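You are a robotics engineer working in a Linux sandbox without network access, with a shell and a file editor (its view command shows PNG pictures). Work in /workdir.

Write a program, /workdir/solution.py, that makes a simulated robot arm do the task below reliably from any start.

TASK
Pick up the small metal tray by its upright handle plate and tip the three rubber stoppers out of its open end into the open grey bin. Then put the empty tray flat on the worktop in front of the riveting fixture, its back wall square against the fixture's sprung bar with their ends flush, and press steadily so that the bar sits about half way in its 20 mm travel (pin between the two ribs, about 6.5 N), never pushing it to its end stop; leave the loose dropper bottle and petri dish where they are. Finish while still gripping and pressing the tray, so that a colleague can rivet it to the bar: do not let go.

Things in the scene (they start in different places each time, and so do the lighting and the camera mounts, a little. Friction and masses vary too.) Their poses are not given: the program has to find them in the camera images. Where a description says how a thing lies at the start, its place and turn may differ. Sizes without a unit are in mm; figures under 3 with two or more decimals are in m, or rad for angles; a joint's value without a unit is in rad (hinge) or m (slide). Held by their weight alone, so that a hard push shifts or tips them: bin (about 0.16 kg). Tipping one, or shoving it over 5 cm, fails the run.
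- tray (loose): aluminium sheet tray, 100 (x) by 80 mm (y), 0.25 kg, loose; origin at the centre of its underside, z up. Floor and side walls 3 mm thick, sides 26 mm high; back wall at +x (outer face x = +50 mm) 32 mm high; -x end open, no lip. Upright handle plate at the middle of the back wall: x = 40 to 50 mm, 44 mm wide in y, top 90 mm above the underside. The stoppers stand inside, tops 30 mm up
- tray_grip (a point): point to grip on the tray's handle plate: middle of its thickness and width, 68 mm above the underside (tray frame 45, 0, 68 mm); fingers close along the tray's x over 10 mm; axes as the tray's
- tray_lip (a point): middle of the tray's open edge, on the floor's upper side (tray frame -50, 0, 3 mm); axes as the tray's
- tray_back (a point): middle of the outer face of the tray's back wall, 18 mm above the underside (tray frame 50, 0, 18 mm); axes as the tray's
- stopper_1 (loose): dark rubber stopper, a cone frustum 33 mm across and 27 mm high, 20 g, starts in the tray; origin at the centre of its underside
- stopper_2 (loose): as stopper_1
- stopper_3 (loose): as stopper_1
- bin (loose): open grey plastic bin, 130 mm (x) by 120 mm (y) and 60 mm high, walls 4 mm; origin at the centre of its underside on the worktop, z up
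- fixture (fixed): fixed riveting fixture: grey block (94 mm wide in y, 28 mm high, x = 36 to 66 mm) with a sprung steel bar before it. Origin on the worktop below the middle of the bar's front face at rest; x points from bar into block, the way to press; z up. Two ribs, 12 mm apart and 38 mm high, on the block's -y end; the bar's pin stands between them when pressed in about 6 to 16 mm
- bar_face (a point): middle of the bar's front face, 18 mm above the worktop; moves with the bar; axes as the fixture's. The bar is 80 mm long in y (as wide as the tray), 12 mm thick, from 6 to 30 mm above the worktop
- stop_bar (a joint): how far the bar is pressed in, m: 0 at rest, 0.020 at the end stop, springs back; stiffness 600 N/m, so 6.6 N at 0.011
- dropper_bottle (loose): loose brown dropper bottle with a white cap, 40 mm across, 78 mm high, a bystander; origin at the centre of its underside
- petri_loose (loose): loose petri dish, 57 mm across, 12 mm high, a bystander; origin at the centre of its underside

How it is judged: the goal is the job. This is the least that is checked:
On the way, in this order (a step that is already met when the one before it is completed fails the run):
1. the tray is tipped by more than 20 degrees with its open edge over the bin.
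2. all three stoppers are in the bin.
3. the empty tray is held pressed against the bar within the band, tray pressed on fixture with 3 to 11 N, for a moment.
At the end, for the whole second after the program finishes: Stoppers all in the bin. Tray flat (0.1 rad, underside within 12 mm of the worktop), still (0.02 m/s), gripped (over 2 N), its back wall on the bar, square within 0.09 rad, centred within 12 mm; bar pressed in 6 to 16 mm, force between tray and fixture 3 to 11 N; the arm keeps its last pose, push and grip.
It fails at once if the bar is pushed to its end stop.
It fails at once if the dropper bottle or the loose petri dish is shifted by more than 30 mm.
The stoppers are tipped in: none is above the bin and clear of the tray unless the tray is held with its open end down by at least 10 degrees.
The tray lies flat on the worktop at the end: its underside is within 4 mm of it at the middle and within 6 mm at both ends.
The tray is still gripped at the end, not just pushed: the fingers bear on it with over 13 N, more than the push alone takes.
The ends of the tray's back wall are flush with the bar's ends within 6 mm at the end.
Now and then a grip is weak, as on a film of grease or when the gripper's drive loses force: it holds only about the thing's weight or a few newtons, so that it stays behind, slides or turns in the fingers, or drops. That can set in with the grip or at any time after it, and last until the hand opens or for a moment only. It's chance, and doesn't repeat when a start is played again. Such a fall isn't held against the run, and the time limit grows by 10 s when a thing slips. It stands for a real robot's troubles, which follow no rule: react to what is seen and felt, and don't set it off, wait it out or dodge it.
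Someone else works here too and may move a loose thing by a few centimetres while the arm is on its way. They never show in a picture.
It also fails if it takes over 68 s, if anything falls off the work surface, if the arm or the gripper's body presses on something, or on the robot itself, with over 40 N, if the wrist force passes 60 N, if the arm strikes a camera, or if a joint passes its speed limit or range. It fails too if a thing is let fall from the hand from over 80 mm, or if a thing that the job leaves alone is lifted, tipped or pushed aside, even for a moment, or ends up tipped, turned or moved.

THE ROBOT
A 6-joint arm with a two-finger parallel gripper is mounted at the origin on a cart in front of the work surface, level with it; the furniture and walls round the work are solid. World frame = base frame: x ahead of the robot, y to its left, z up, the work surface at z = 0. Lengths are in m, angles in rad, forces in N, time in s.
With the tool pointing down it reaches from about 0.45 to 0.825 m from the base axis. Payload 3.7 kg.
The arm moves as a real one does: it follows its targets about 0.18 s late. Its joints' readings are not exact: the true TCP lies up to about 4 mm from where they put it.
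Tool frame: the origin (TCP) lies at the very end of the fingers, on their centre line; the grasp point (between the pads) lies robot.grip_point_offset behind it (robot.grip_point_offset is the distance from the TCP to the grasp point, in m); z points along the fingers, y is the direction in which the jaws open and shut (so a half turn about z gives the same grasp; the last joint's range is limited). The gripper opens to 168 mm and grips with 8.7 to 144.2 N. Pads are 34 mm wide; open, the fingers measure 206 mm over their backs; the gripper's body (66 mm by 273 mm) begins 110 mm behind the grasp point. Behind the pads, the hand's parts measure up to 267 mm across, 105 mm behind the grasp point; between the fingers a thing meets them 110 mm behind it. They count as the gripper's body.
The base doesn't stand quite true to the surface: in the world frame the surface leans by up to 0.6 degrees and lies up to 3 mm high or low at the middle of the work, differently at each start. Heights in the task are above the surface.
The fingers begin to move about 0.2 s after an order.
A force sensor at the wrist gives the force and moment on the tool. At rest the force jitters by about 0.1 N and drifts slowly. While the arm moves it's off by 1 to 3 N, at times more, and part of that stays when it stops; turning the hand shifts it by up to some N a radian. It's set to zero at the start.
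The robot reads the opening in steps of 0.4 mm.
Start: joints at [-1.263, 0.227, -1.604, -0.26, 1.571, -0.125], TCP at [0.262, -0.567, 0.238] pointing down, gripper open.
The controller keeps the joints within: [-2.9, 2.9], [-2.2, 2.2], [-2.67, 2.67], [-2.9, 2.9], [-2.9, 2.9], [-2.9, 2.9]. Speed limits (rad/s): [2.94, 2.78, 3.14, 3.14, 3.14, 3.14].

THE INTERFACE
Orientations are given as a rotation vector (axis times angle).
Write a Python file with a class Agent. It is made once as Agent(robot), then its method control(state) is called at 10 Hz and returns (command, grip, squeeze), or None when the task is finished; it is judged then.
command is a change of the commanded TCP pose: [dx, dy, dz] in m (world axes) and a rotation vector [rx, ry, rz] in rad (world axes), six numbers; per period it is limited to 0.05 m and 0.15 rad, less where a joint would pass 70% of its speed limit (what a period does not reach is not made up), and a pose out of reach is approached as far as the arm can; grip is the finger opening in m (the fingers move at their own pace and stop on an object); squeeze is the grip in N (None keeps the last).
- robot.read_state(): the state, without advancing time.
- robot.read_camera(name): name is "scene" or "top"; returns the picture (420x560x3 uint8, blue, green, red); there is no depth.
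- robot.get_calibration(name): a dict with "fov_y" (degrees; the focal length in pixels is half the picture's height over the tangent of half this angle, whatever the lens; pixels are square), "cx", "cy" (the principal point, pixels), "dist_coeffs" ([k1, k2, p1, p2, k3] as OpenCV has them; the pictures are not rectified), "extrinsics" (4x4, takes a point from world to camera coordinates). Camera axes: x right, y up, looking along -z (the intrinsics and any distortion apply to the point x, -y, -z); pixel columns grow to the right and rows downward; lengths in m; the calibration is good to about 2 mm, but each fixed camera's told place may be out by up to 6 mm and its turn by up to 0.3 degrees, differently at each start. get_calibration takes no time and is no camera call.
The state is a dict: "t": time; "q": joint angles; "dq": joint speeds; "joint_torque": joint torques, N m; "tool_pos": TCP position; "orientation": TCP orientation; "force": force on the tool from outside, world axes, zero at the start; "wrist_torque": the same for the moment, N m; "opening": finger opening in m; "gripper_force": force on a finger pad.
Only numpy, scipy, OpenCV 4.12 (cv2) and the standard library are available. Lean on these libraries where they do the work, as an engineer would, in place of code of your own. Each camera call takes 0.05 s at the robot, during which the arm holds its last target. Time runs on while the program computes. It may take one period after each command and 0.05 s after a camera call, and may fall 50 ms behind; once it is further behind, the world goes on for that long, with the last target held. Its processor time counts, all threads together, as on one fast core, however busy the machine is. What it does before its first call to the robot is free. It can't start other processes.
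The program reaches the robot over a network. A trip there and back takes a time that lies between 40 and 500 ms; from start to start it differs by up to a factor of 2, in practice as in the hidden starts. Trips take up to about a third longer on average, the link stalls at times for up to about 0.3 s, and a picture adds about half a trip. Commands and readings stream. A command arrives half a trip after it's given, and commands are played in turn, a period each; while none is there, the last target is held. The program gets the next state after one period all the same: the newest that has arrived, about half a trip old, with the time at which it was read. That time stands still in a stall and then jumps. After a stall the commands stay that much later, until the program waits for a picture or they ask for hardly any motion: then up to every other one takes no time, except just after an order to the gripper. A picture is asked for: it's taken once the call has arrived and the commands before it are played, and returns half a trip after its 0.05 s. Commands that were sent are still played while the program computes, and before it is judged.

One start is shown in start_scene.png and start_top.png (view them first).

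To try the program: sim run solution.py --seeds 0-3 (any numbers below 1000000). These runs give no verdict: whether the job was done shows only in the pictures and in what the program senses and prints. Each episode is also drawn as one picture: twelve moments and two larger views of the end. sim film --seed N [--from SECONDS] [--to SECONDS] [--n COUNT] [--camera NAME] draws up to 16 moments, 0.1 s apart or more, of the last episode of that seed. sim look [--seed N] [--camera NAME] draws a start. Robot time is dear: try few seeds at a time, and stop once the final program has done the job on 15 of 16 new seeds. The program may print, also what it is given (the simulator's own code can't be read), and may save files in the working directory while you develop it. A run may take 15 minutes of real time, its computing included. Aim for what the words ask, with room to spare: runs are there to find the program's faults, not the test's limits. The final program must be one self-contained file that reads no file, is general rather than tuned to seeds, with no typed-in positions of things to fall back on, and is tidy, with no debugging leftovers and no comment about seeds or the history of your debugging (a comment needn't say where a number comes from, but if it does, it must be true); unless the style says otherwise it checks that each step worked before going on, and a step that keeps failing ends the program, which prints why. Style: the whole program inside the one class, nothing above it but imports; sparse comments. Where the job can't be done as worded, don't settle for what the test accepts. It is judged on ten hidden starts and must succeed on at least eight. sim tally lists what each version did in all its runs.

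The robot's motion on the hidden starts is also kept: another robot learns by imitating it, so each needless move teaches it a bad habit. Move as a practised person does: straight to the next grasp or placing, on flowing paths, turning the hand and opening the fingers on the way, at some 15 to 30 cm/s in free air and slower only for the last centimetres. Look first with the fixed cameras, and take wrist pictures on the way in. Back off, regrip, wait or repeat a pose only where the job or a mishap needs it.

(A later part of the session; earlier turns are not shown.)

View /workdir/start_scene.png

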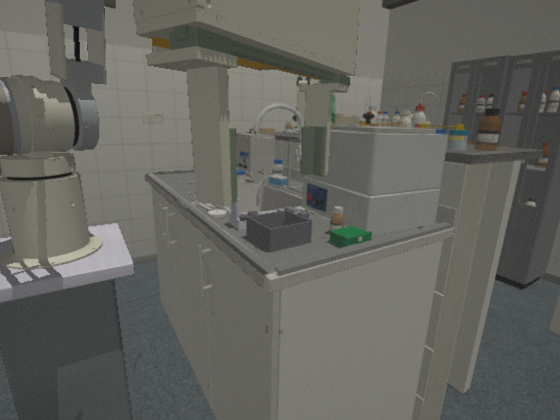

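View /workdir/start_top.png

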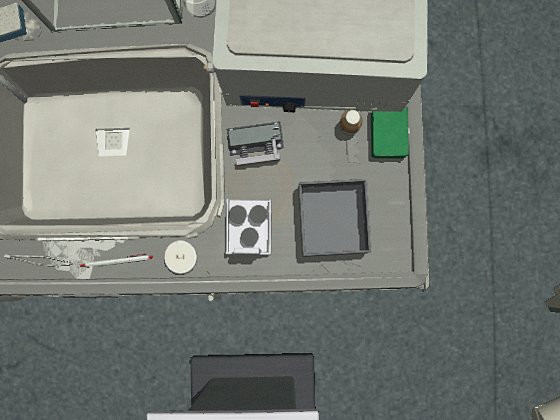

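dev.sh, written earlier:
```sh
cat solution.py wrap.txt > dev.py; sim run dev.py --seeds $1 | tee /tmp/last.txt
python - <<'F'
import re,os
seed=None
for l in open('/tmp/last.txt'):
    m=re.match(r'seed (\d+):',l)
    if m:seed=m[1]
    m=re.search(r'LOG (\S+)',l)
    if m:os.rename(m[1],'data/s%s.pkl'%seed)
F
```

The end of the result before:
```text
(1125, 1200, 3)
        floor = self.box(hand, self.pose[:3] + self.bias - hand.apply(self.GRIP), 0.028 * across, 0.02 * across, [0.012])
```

```bash
cd /workdir && sim run solution.py --seeds 208-215 | grep -v drawn; python - <<'E'
import cv2,glob,numpy as np
for k,rng in enumerate((range(200,208),range(208,216))):
    T=[]
    for s in rng:
        f=sorted(glob.glob(f'pics/film_*_{s}.png'))[-1]
        t=cv2.resize(cv2.imread(f)[790:1010,190:440],None,fx=1.9,fy=1.9,interpolation=cv2.INTER_CUBIC)
        t=np.uint8(255*(t/255)**.75)
        cv2.putText(t,str(s),(5,22),0,.8,(0,255,255),2);T.append(t)
    cv2.imwrite(f'/tmp/e{k}.png',np.vstack([np.hstack(T[:4]),np.hstack(T[4:])]))
E
```

View /tmp/e0.png

View /tmp/e1.png

```text
seed 208: ran (20.67 s, 0.73 s of it while the program computed)
  peaks (forces smoothed over 0.04 s; joint_speed as a share of its limit): {'wrist_N': 11.67, 'joint_speed': 0.37}
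  printed:
    Done: pressing with 6.2 N
seed 209: ran (21.11 s, 0.78 s of it while the program computed)
  peaks (forces smoothed over 0.04 s; joint_speed as a share of its limit): {'wrist_N': 10.92, 'joint_speed': 0.39}
  printed:
    Done: pressing with 6.2 N
seed 210: ran (21.24 s, 0.9 s of it while the program computed)
  peaks (forces smoothed over 0.04 s; joint_speed as a share of its limit): {'wrist_N': 11.51, 'joint_speed': 0.35}; upsets: ['bin was moved 23 mm at 2.7 s']
  printed:
    Done: pressing with 6.2 N
seed 211: ran (20.26 s, 0.88 s of it while the program computed)
  peaks (forces smoothed over 0.04 s; joint_speed as a share of its limit): {'wrist_N': 14.47, 'joint_speed': 0.4}; upsets: ['bin was moved 22 mm at 2.7 s']
  printed:
    Done: pressing with 6.1 N
seed 212: ran (20.0 s, 1.19 s of it while the program computed)
  peaks (forces smoothed over 0.04 s; joint_speed as a share of its limit): {'wrist_N': 4.79, 'joint_speed': 0.32}
  printed:
    Again at 13.0 s: a stopper missed the bin
    Stopped: no room for the fingers round a spilt stopper
seed 213: ran (20.45 s, 0.72 s of it while the program computed)
  peaks (forces smoothed over 0.04 s; joint_speed as a share of its limit): {'wrist_N': 12.78, 'joint_speed': 0.38}
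  printed:
    Done: pressing with 6.3 N
seed 214: ran (21.99 s, 0.88 s of it while the program computed)
  peaks (forces smoothed over 0.04 s; joint_speed as a share of its limit): {'wrist_N': 10.78, 'joint_speed': 0.38}; upsets: ['bin was moved 24 mm at 2.2 s']
  printed:
    Done: pressing with 6.2 N
seed 215: ran (21.22 s, 0.92 s of it while the program computed)
  peaks (forces smoothed over 0.04 s; joint_speed as a share of its limit): {'wrist_N': 13.86, 'joint_speed': 0.37}; upsets: ['bin was moved 25 mm at 1.9 s']
  printed:
    Done: pressing with 6.2 N
8 run
```

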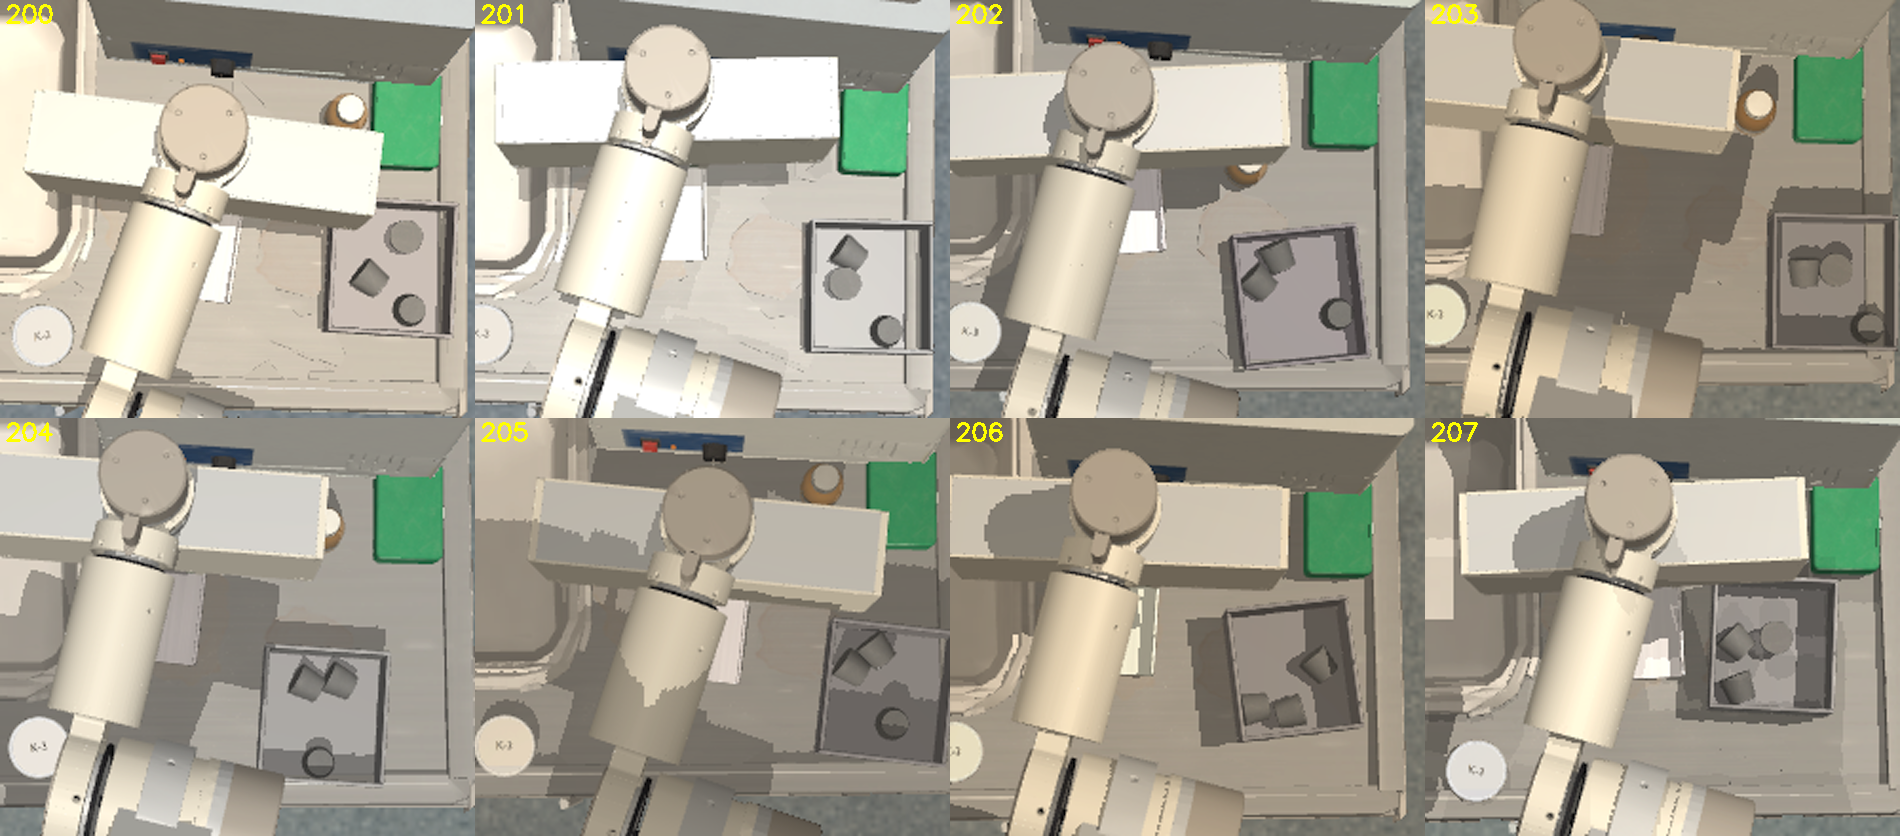

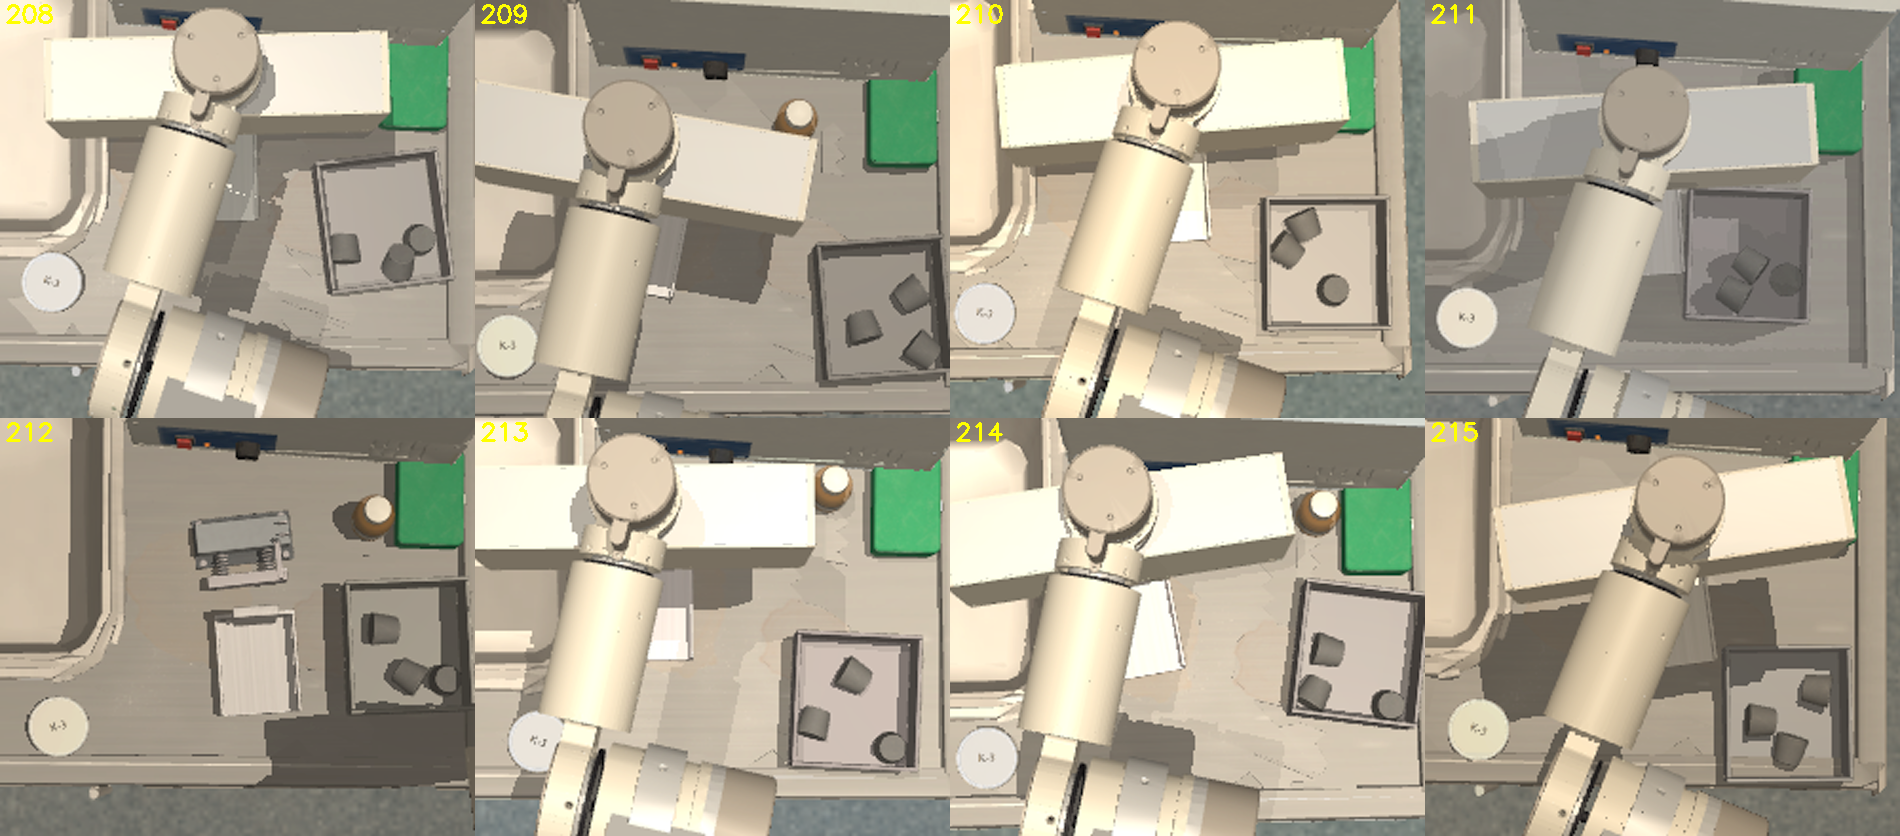

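```bash
cd /workdir && cat t3.py | head -40; sim look --seed 212 --camera top; sim film --seed 212 --from 19.9 --n 1 --camera top; sim tally | tail -30
```

```text
from util import *
import solution,io,contextlib,time
from scipy.spatial.transform import Rotation
np.set_printoptions(precision=3,suppress=True,linewidth=200)
D=load()
class F:
    def get_calibration(s,n): return s.cal
    def read_state(s): return D[0]['state']
    def read_camera(s,n): return s.img
items=[(i,d['top'],d['top_cal']) for i,d in enumerate(D)]+[(i,cv2.imread('looks/%d.png'%i),D[3]['top_cal']) for i in range(100,160)]+[(-1,cv2.imread('start_top.png'),D[3]['top_cal'])]
for s in range(8,200):
    try:d=pickle.load(open('data/s%d.pkl'%s,'rb'));items.append(('s%d'%s,d['P'][0]['img'],d['cal']['top']))
    except FileNotFoundError:pass
ims=[]
for i,img,cal in items:
    f=F();f.img=img;f.cal=cal;a=solution.Agent(f);o=io.StringIO();t=time.process_time()
    with contextlib.redirect_stdout(o): a.control(f.read_state())
    print(i,o.getvalue().replace('\n',' | ').replace(', False','').replace('stoppers',''),round(time.process_time()-t,2))
    big=cv2.resize(img,None,fx=1.25,fy=1.25)
    for e,p in((a.tray_edges,a.tray),(a.fixture_edges,a.fixture),(a.bin_edges[:160],a.bin)):
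      if p is not None:
        for u in a.project(a.frame(p).apply(e[:,:3])+[*p[:2],0]):big[int(u[1]*1.25+.6),int(u[0]*1.25+.6)]=(0,0,255)
    ims.append(big[135:385,250:560])
while len(ims)%42:ims.append(ims[0]*0)
for k in range(len(ims)//42):cv2.imwrite('/tmp/o%d.png'%k,np.vstack([np.hstack(ims[i:i+6]) for i in range(42*k,42*k+42,6)]))
picture: /workdir/pics/look_65.png
picture: /workdir/pics/part_4_212.png
versions 1-4: 23 runs
version 5, dev.py: 8 runs, on seeds 6,11,13-17,134; peak wrist force 16 N, highest fall 44 mm, largest shift of a thing to be left alone 0 mm
version 6, dev.py: 12 runs, on seeds 18-29; peak wrist force 16 N, highest fall 41 mm, largest shift of a thing to be left alone 0 mm
version 7, dev.py: 1 runs, on seeds 20; peak wrist force 14 N, highest fall 44 mm, largest shift of a thing to be left alone 0 mm
version 8, inj30.py: 1 runs, on seeds 30; peak wrist force 14 N, highest fall 35 mm, largest shift of a thing to be left alone 0 mm
version 9, inj31.py: 1 runs, on seeds 31; peak wrist force 13 N, highest fall 48 mm, largest shift of a thing to be left alone 0 mm
version 10, inj32.py: 1 runs, on seeds 32; peak wrist force 61 N, highest fall 15 mm, largest shift of a thing to be left alone 0 mm
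version 11, inj33.py: 1 runs, on seeds 33; peak wrist force 12 N, highest fall 62 mm, largest shift of a thing to be left alone 0 mm
version 12, inj34.py: 1 runs, on seeds 34; peak wrist force 15 N, highest fall 34 mm, largest shift of a thing to be left alone 0 mm
version 13, inj32.py: 1 runs, on seeds 32; peak wrist force 24 N, highest fall 16 mm, largest shift of a thing to be left alone 0 mm
version 14, inj35.py: 1 runs, on seeds 35; peak wrist force 11 N, highest fall 73 mm, largest shift of a thing to be left alone 0 mm
version 15, dev.py: 8 runs, on seeds 36-43; peak wrist force 18 N, highest fall 89 mm, largest shift of a thing to be left alone 0 mm
version 16, solution.py as it stands: 16 runs, on seeds 200-215; peak wrist force 17 N, highest fall 103 mm, largest shift of a thing to be left alone 0 mm
```

```bash
cd /workdir && sim tally --help; sim --help; sim film --help; ls; ls -la .sim* 2>/dev/null
```

View /workdir/pics/part_4_212.png

```text
usage: sim tally [-h] [program]

positional arguments:
  program

options:
  -h, --help  show this help message and exit
usage: sim [-h] {run,look,film,tally} ...

positional arguments:
  {run,look,film,tally}

options:
  -h, --help            show this help message and exit
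usage: sim film [-h] [--seed SEED] [--from START] [--to STOP] [--n N]
                [--camera CAMERA]

options:
  -h, --help       show this help message and exit
  --seed SEED
  --from START
  --to STOP
  --n N
  --camera CAMERA
data
debug_solution.py
dev.py
dev.sh
ex1.py
inj.sh
kin.py
looks
off.py
per.py
pics
probe.py
show.py
solution.py
start_scene.png
start_top.png
t2.py
t3.py
t5.py
util.py
vis.py
wrap.txt
```

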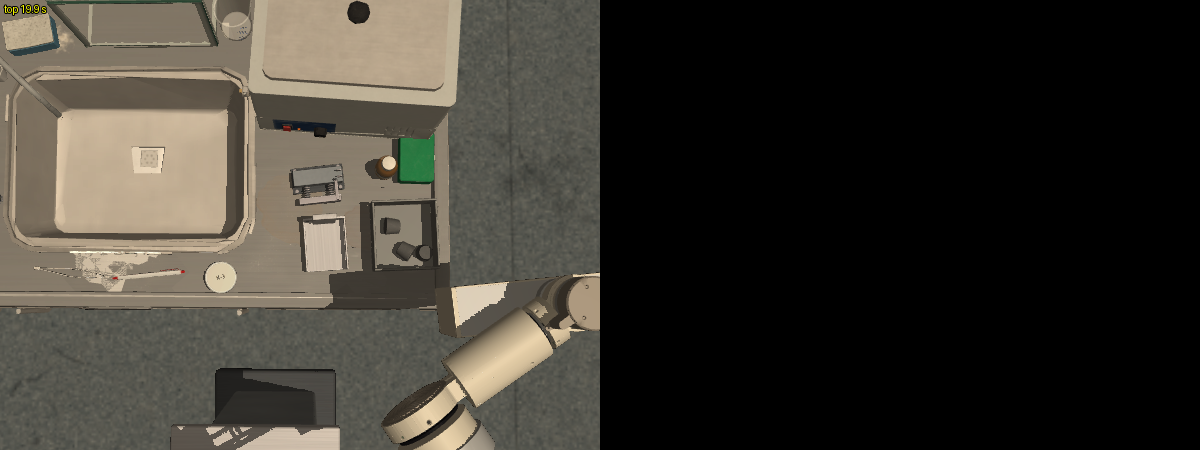

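```bash
cd /workdir && cat > strip.py <<'E'
import subprocess,sys,cv2,numpy as np,re
def frames(seed,t0,n,cam='scene',dt=.1):
    out=[]
    for k in range(0,n,4):
        o=subprocess.run(f'sim film --seed {seed} --from {t0+k*dt:.2f} --to {t0+(k+3)*dt:.2f} --n 4 --camera {cam}',shell=True,capture_output=True,text=True).stdout
        im=cv2.imread(re.search(r'(/\S+png)',o)[1])
        h,w=im.shape[:2]
        out+=[im[r:r+450,c:c+600] for r in range(0,h,450) for c in range(0,w,600)]
    return out
if __name__=='__main__':
    F=frames(sys.argv[1],float(sys.argv[2]),24);print(len(F),F[0].shape)
    T=[cv2.resize(np.uint8(255*(f[170:300,260:410]/255)**.7),None,fx=2.1,fy=2.1,interpolation=cv2.INTER_CUBIC) for f in F]
    cv2.imwrite('/tmp/a.png',np.vstack([np.hstack(T[i:i+6]) for i in range(0,24,6)]))
E
time python strip.py 200 9.3
```

View /tmp/a.png

```text
24 (450, 600, 3)

real	0m11.062s
user	0m0.722s
sys	0m0.060s
```

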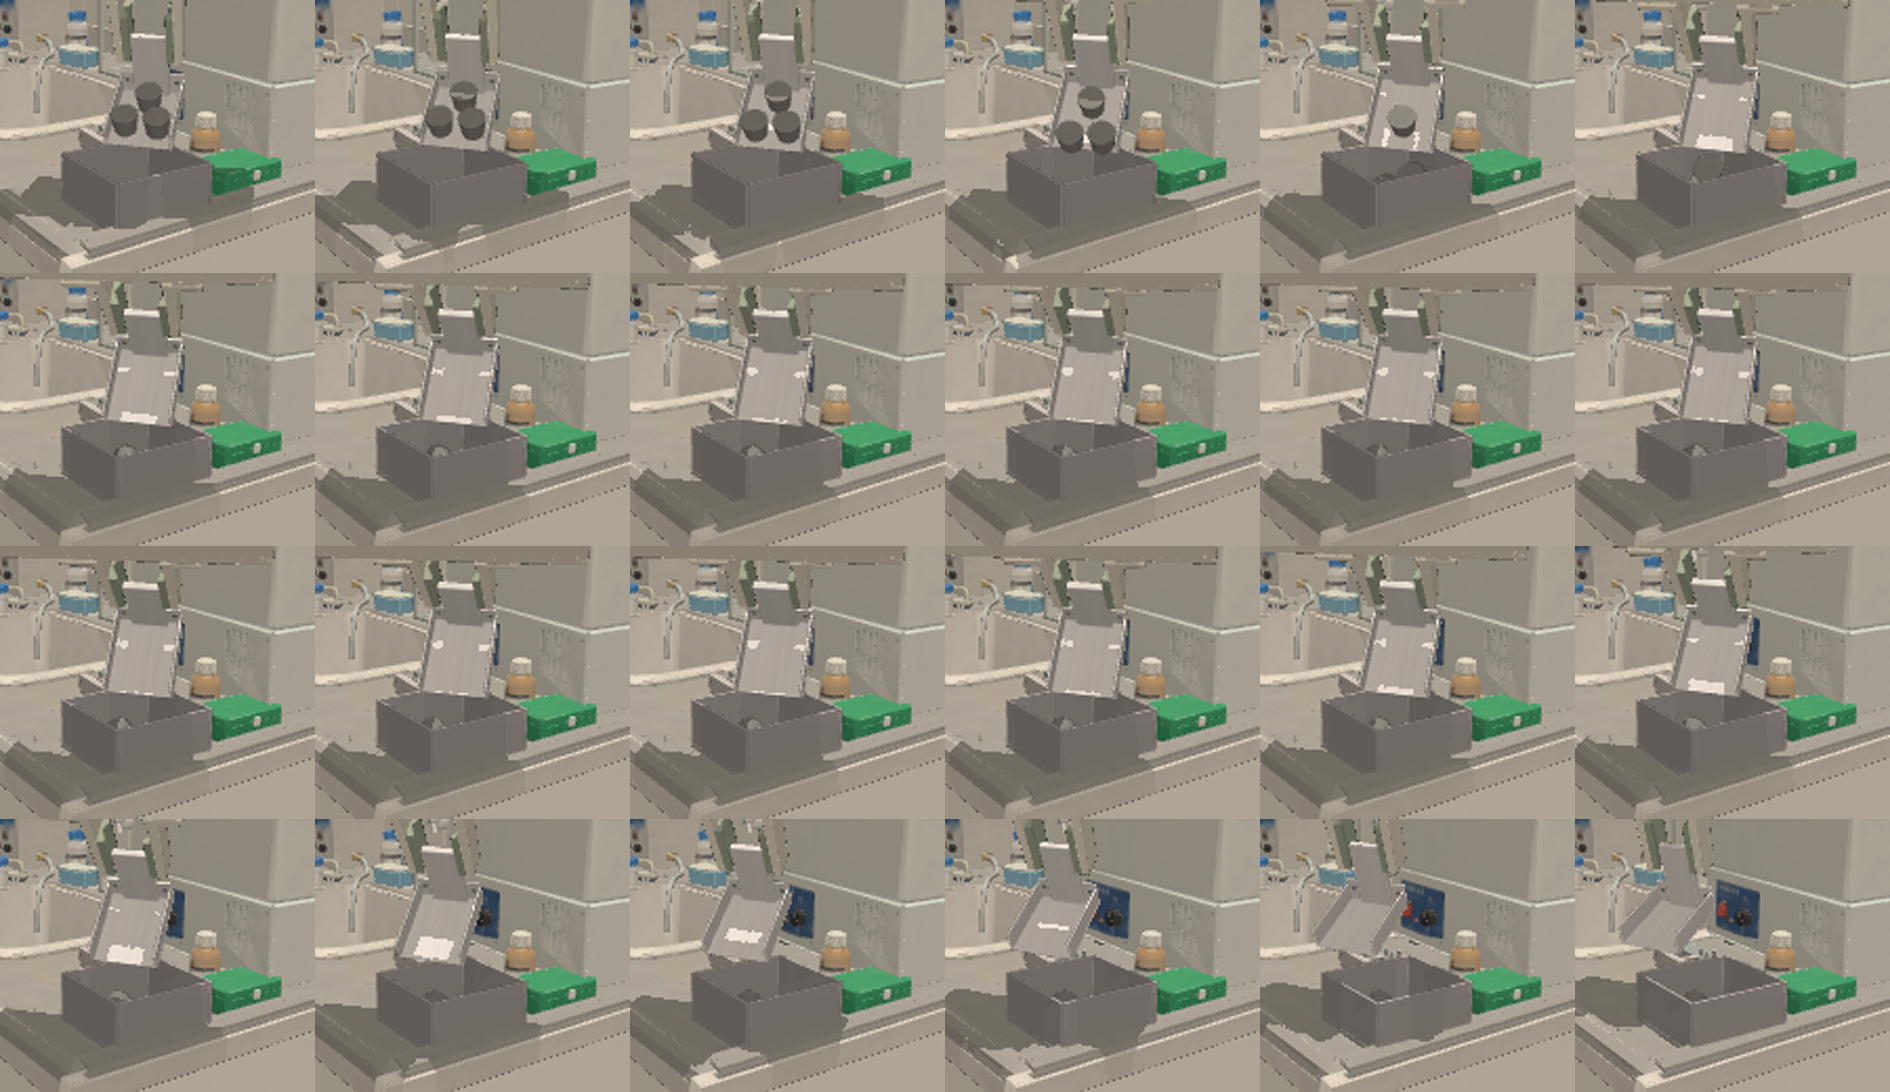

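```bash
cd /workdir && cat > t6.py <<'E'
import pickle,numpy as np,cv2,sys
rows=[]
for s in sys.argv[1:]:
    d=pickle.load(open(f'data/s{s}.pkl','rb'));L=d['L']
    im=np.full((150,1800,3),255,np.uint8)
    def pl(f,sc,c):
        p=np.array([[st['t']*50,145-f(p_,st,o,q)*sc] for p_,st,o,q in L],np.int32);cv2.polylines(im,[p],False,c,1)
    pl(lambda p,st,o,q:st['gripper_force'],1,(0,0,255));pl(lambda p,st,o,q:st['tool_pos'][2]-.0565,800,(255,0,0));pl(lambda p,st,o,q:min(st['opening'],.1),1000,(0,150,0));pl(lambda p,st,o,q:p[4],100,(0,0,0))
    cv2.line(im,(0,145),(1800,145),(200,200,200));cv2.putText(im,s,(5,20),0,.7,(0,0,0),2);rows.append(im)
cv2.imwrite('/tmp/a.png',np.vstack(rows))
E
python t6.py 36 37 38 39 40 41 42 43; sim tally | head -3; sim tally dev.py | tail -3
```

View /tmp/a.png

```text
versions 1-4: 23 runs
version 5, dev.py: 8 runs, on seeds 6,11,13-17,134; peak wrist force 16 N, highest fall 44 mm, largest shift of a thing to be left alone 0 mm
version 6, dev.py: 12 runs, on seeds 18-29; peak wrist force 16 N, highest fall 41 mm, largest shift of a thing to be left alone 0 mm
version 14, inj35.py: 1 runs, on seeds 35; peak wrist force 11 N, highest fall 73 mm, largest shift of a thing to be left alone 0 mm
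version 15, dev.py as it stands: 8 runs, on seeds 36-43; peak wrist force 18 N, highest fall 89 mm, largest shift of a thing to be left alone 0 mm
version 16, solution.py: 16 runs, on seeds 200-215; peak wrist force 17 N, highest fall 103 mm, largest shift of a thing to be left alone 0 mm
```

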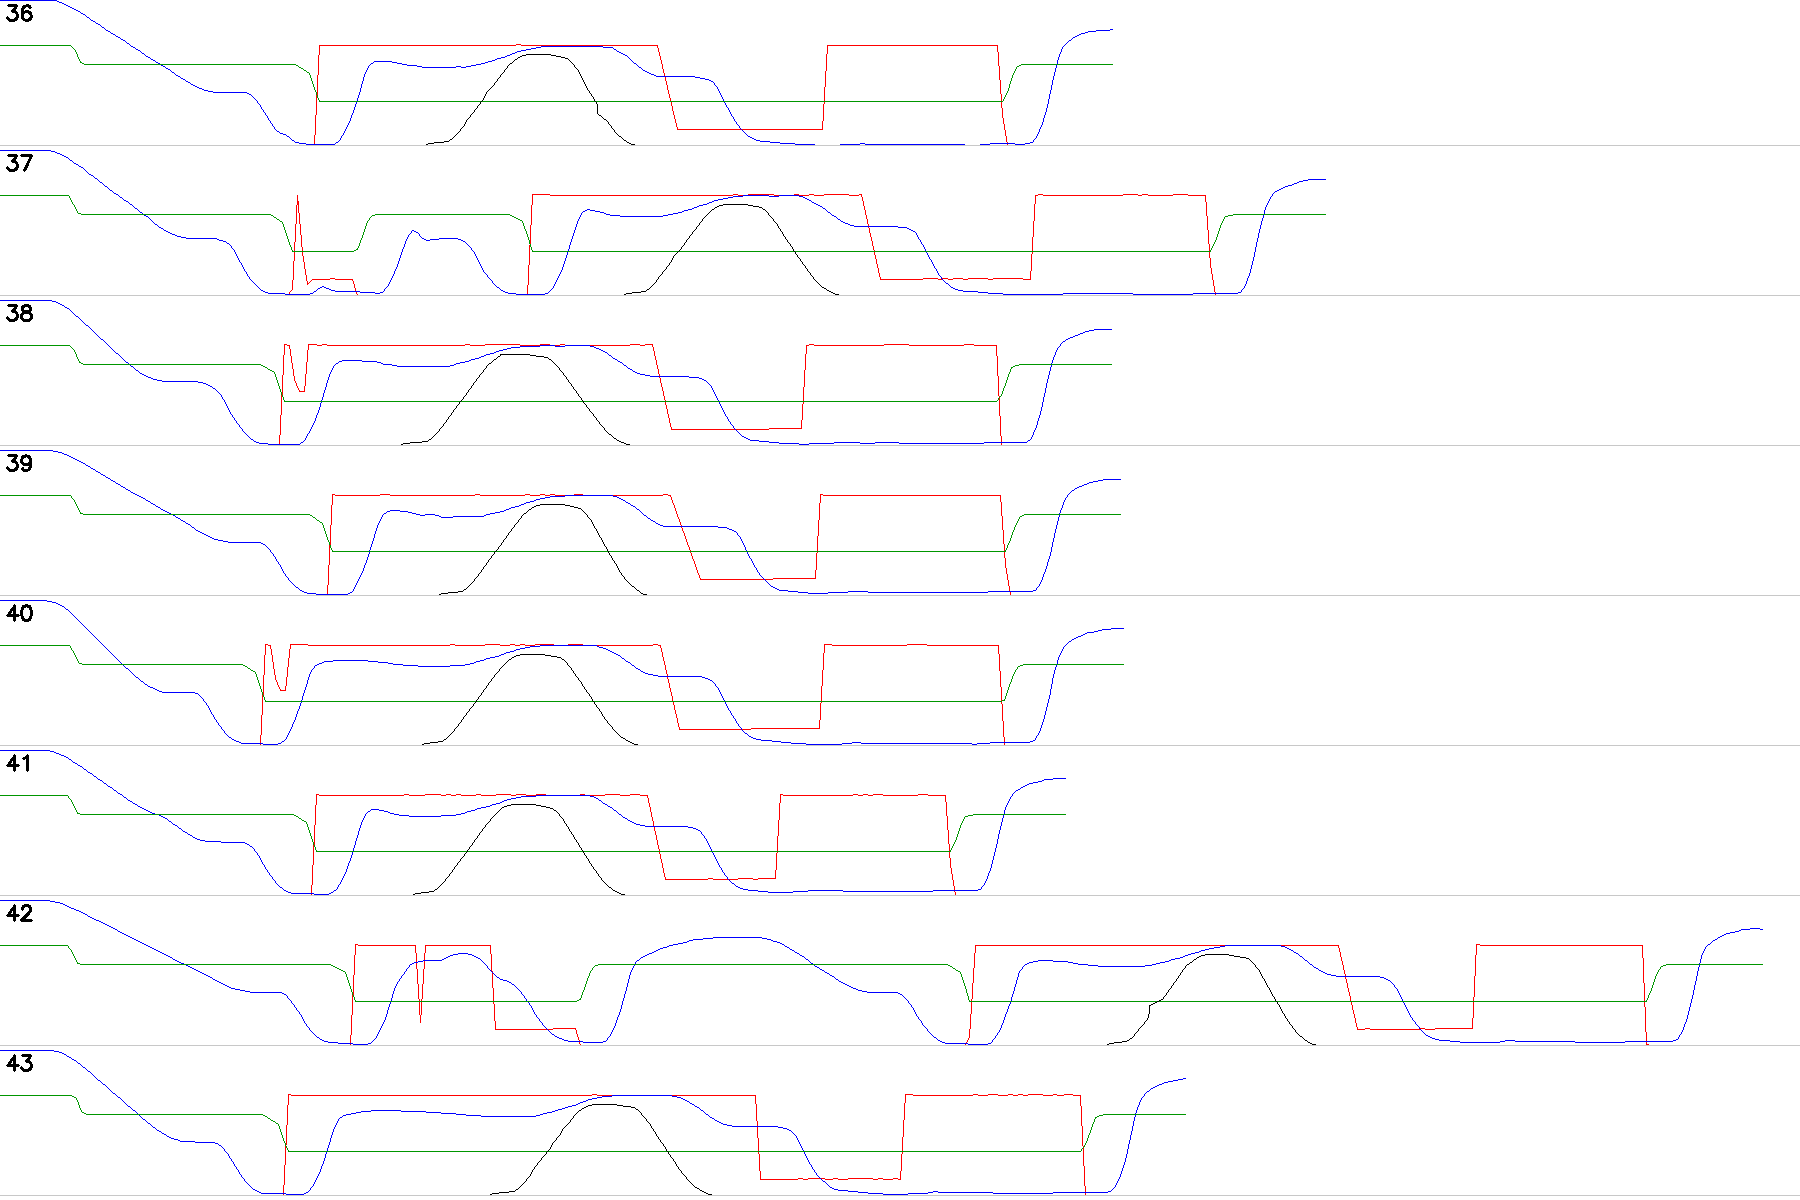

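```bash
cd /workdir && grep -E "^seed|upsets|Again" /tmp/last.txt | grep -v drawn; python strip.py 201 5.4; sed -i 's/cat solution.py/cat debug_solution.py/' dev.sh; bash dev.sh 212; sim tally | tail -1
```

View /tmp/a.png

```text
seed 36: ran (23.84 s, 0.78 s of it while the program computed)
seed 37: ran (28.04 s, 0.82 s of it while the program computed)
    Again at 6.2 s: the grip is weak
seed 38: ran (23.8 s, 0.87 s of it while the program computed)
  peaks (forces smoothed over 0.04 s; joint_speed as a share of its limit): {'wrist_N': 14.01, 'joint_speed': 0.36}; upsets: ['bin was moved 34 mm at 1.8 s']
seed 39: ran (23.97 s, 0.82 s of it while the program computed)
seed 40: ran (24.07 s, 0.83 s of it while the program computed)
seed 41: ran (22.81 s, 0.87 s of it while the program computed)
  peaks (forces smoothed over 0.04 s; joint_speed as a share of its limit): {'wrist_N': 12.01, 'joint_speed': 0.31}; upsets: ['bin was moved 15 mm at 2.0 s']
seed 42: ran (36.78 s, 1.22 s of it while the program computed)
    Again at 8.4 s: the grip is weak
seed 43: ran (25.43 s, 0.83 s of it while the program computed)
24 (450, 600, 3)
seed 212: ran (20.0 s, 1.2 s of it while the program computed)
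  peaks (forces smoothed over 0.04 s; joint_speed as a share of its limit): {'wrist_N': 4.79, 'joint_speed': 0.32}
  printed:
    bin 0.91 [ 0.512  -0.2795  0.0325]
    fixture 0.84 [ 0.5748 -0.1219  0.1077]
    stoppers [(0.87, False), (0.84, False), (0.79, False)]
    tray 0.84 [ 0.4513 -0.0825  0.6254]
    hand 4.3 0.94 [ 0.0013 -0.0002 -0.0082]
    tray [0.78 0.53] [0.0008 0.0005 0.0042]
    lift [0.127 0.115 0.101]
    hand 8.4 0.89 [ 0.0004  0.0011 -0.0106]
    hold -4 0.81 0.81 0.45
    empty 1.3970588235294117
    hand 13.0 0.95 [ 0.001   0.0001 -0.0063]
    hold -4 0.87 0.87 0.68
    held 0.87 -0.003
    stoppers [(0.85, True), (0.77, False), (0.76, True)]
    Again at 13.0 s: a stopper missed the bin
    bin 0.9 [ 0.5125 -0.2795  0.031 ]
    stoppers [(0.86, True), (0.78, False), (0.74, True)]
    tray 0.82 [ 0.4956 -0.1327  0.0739]
    Stopped: no room for the fingers round a spilt stopper
    LOG data/r_703148586169.pkl
seed 212 drawn, picture: /workdir/pics/film_76_212.png
1 run
version 17, dev.py: 1 runs, on seeds 212; peak wrist force 5 N, highest fall 34 mm, largest shift of a thing to be left alone 0 mm
```

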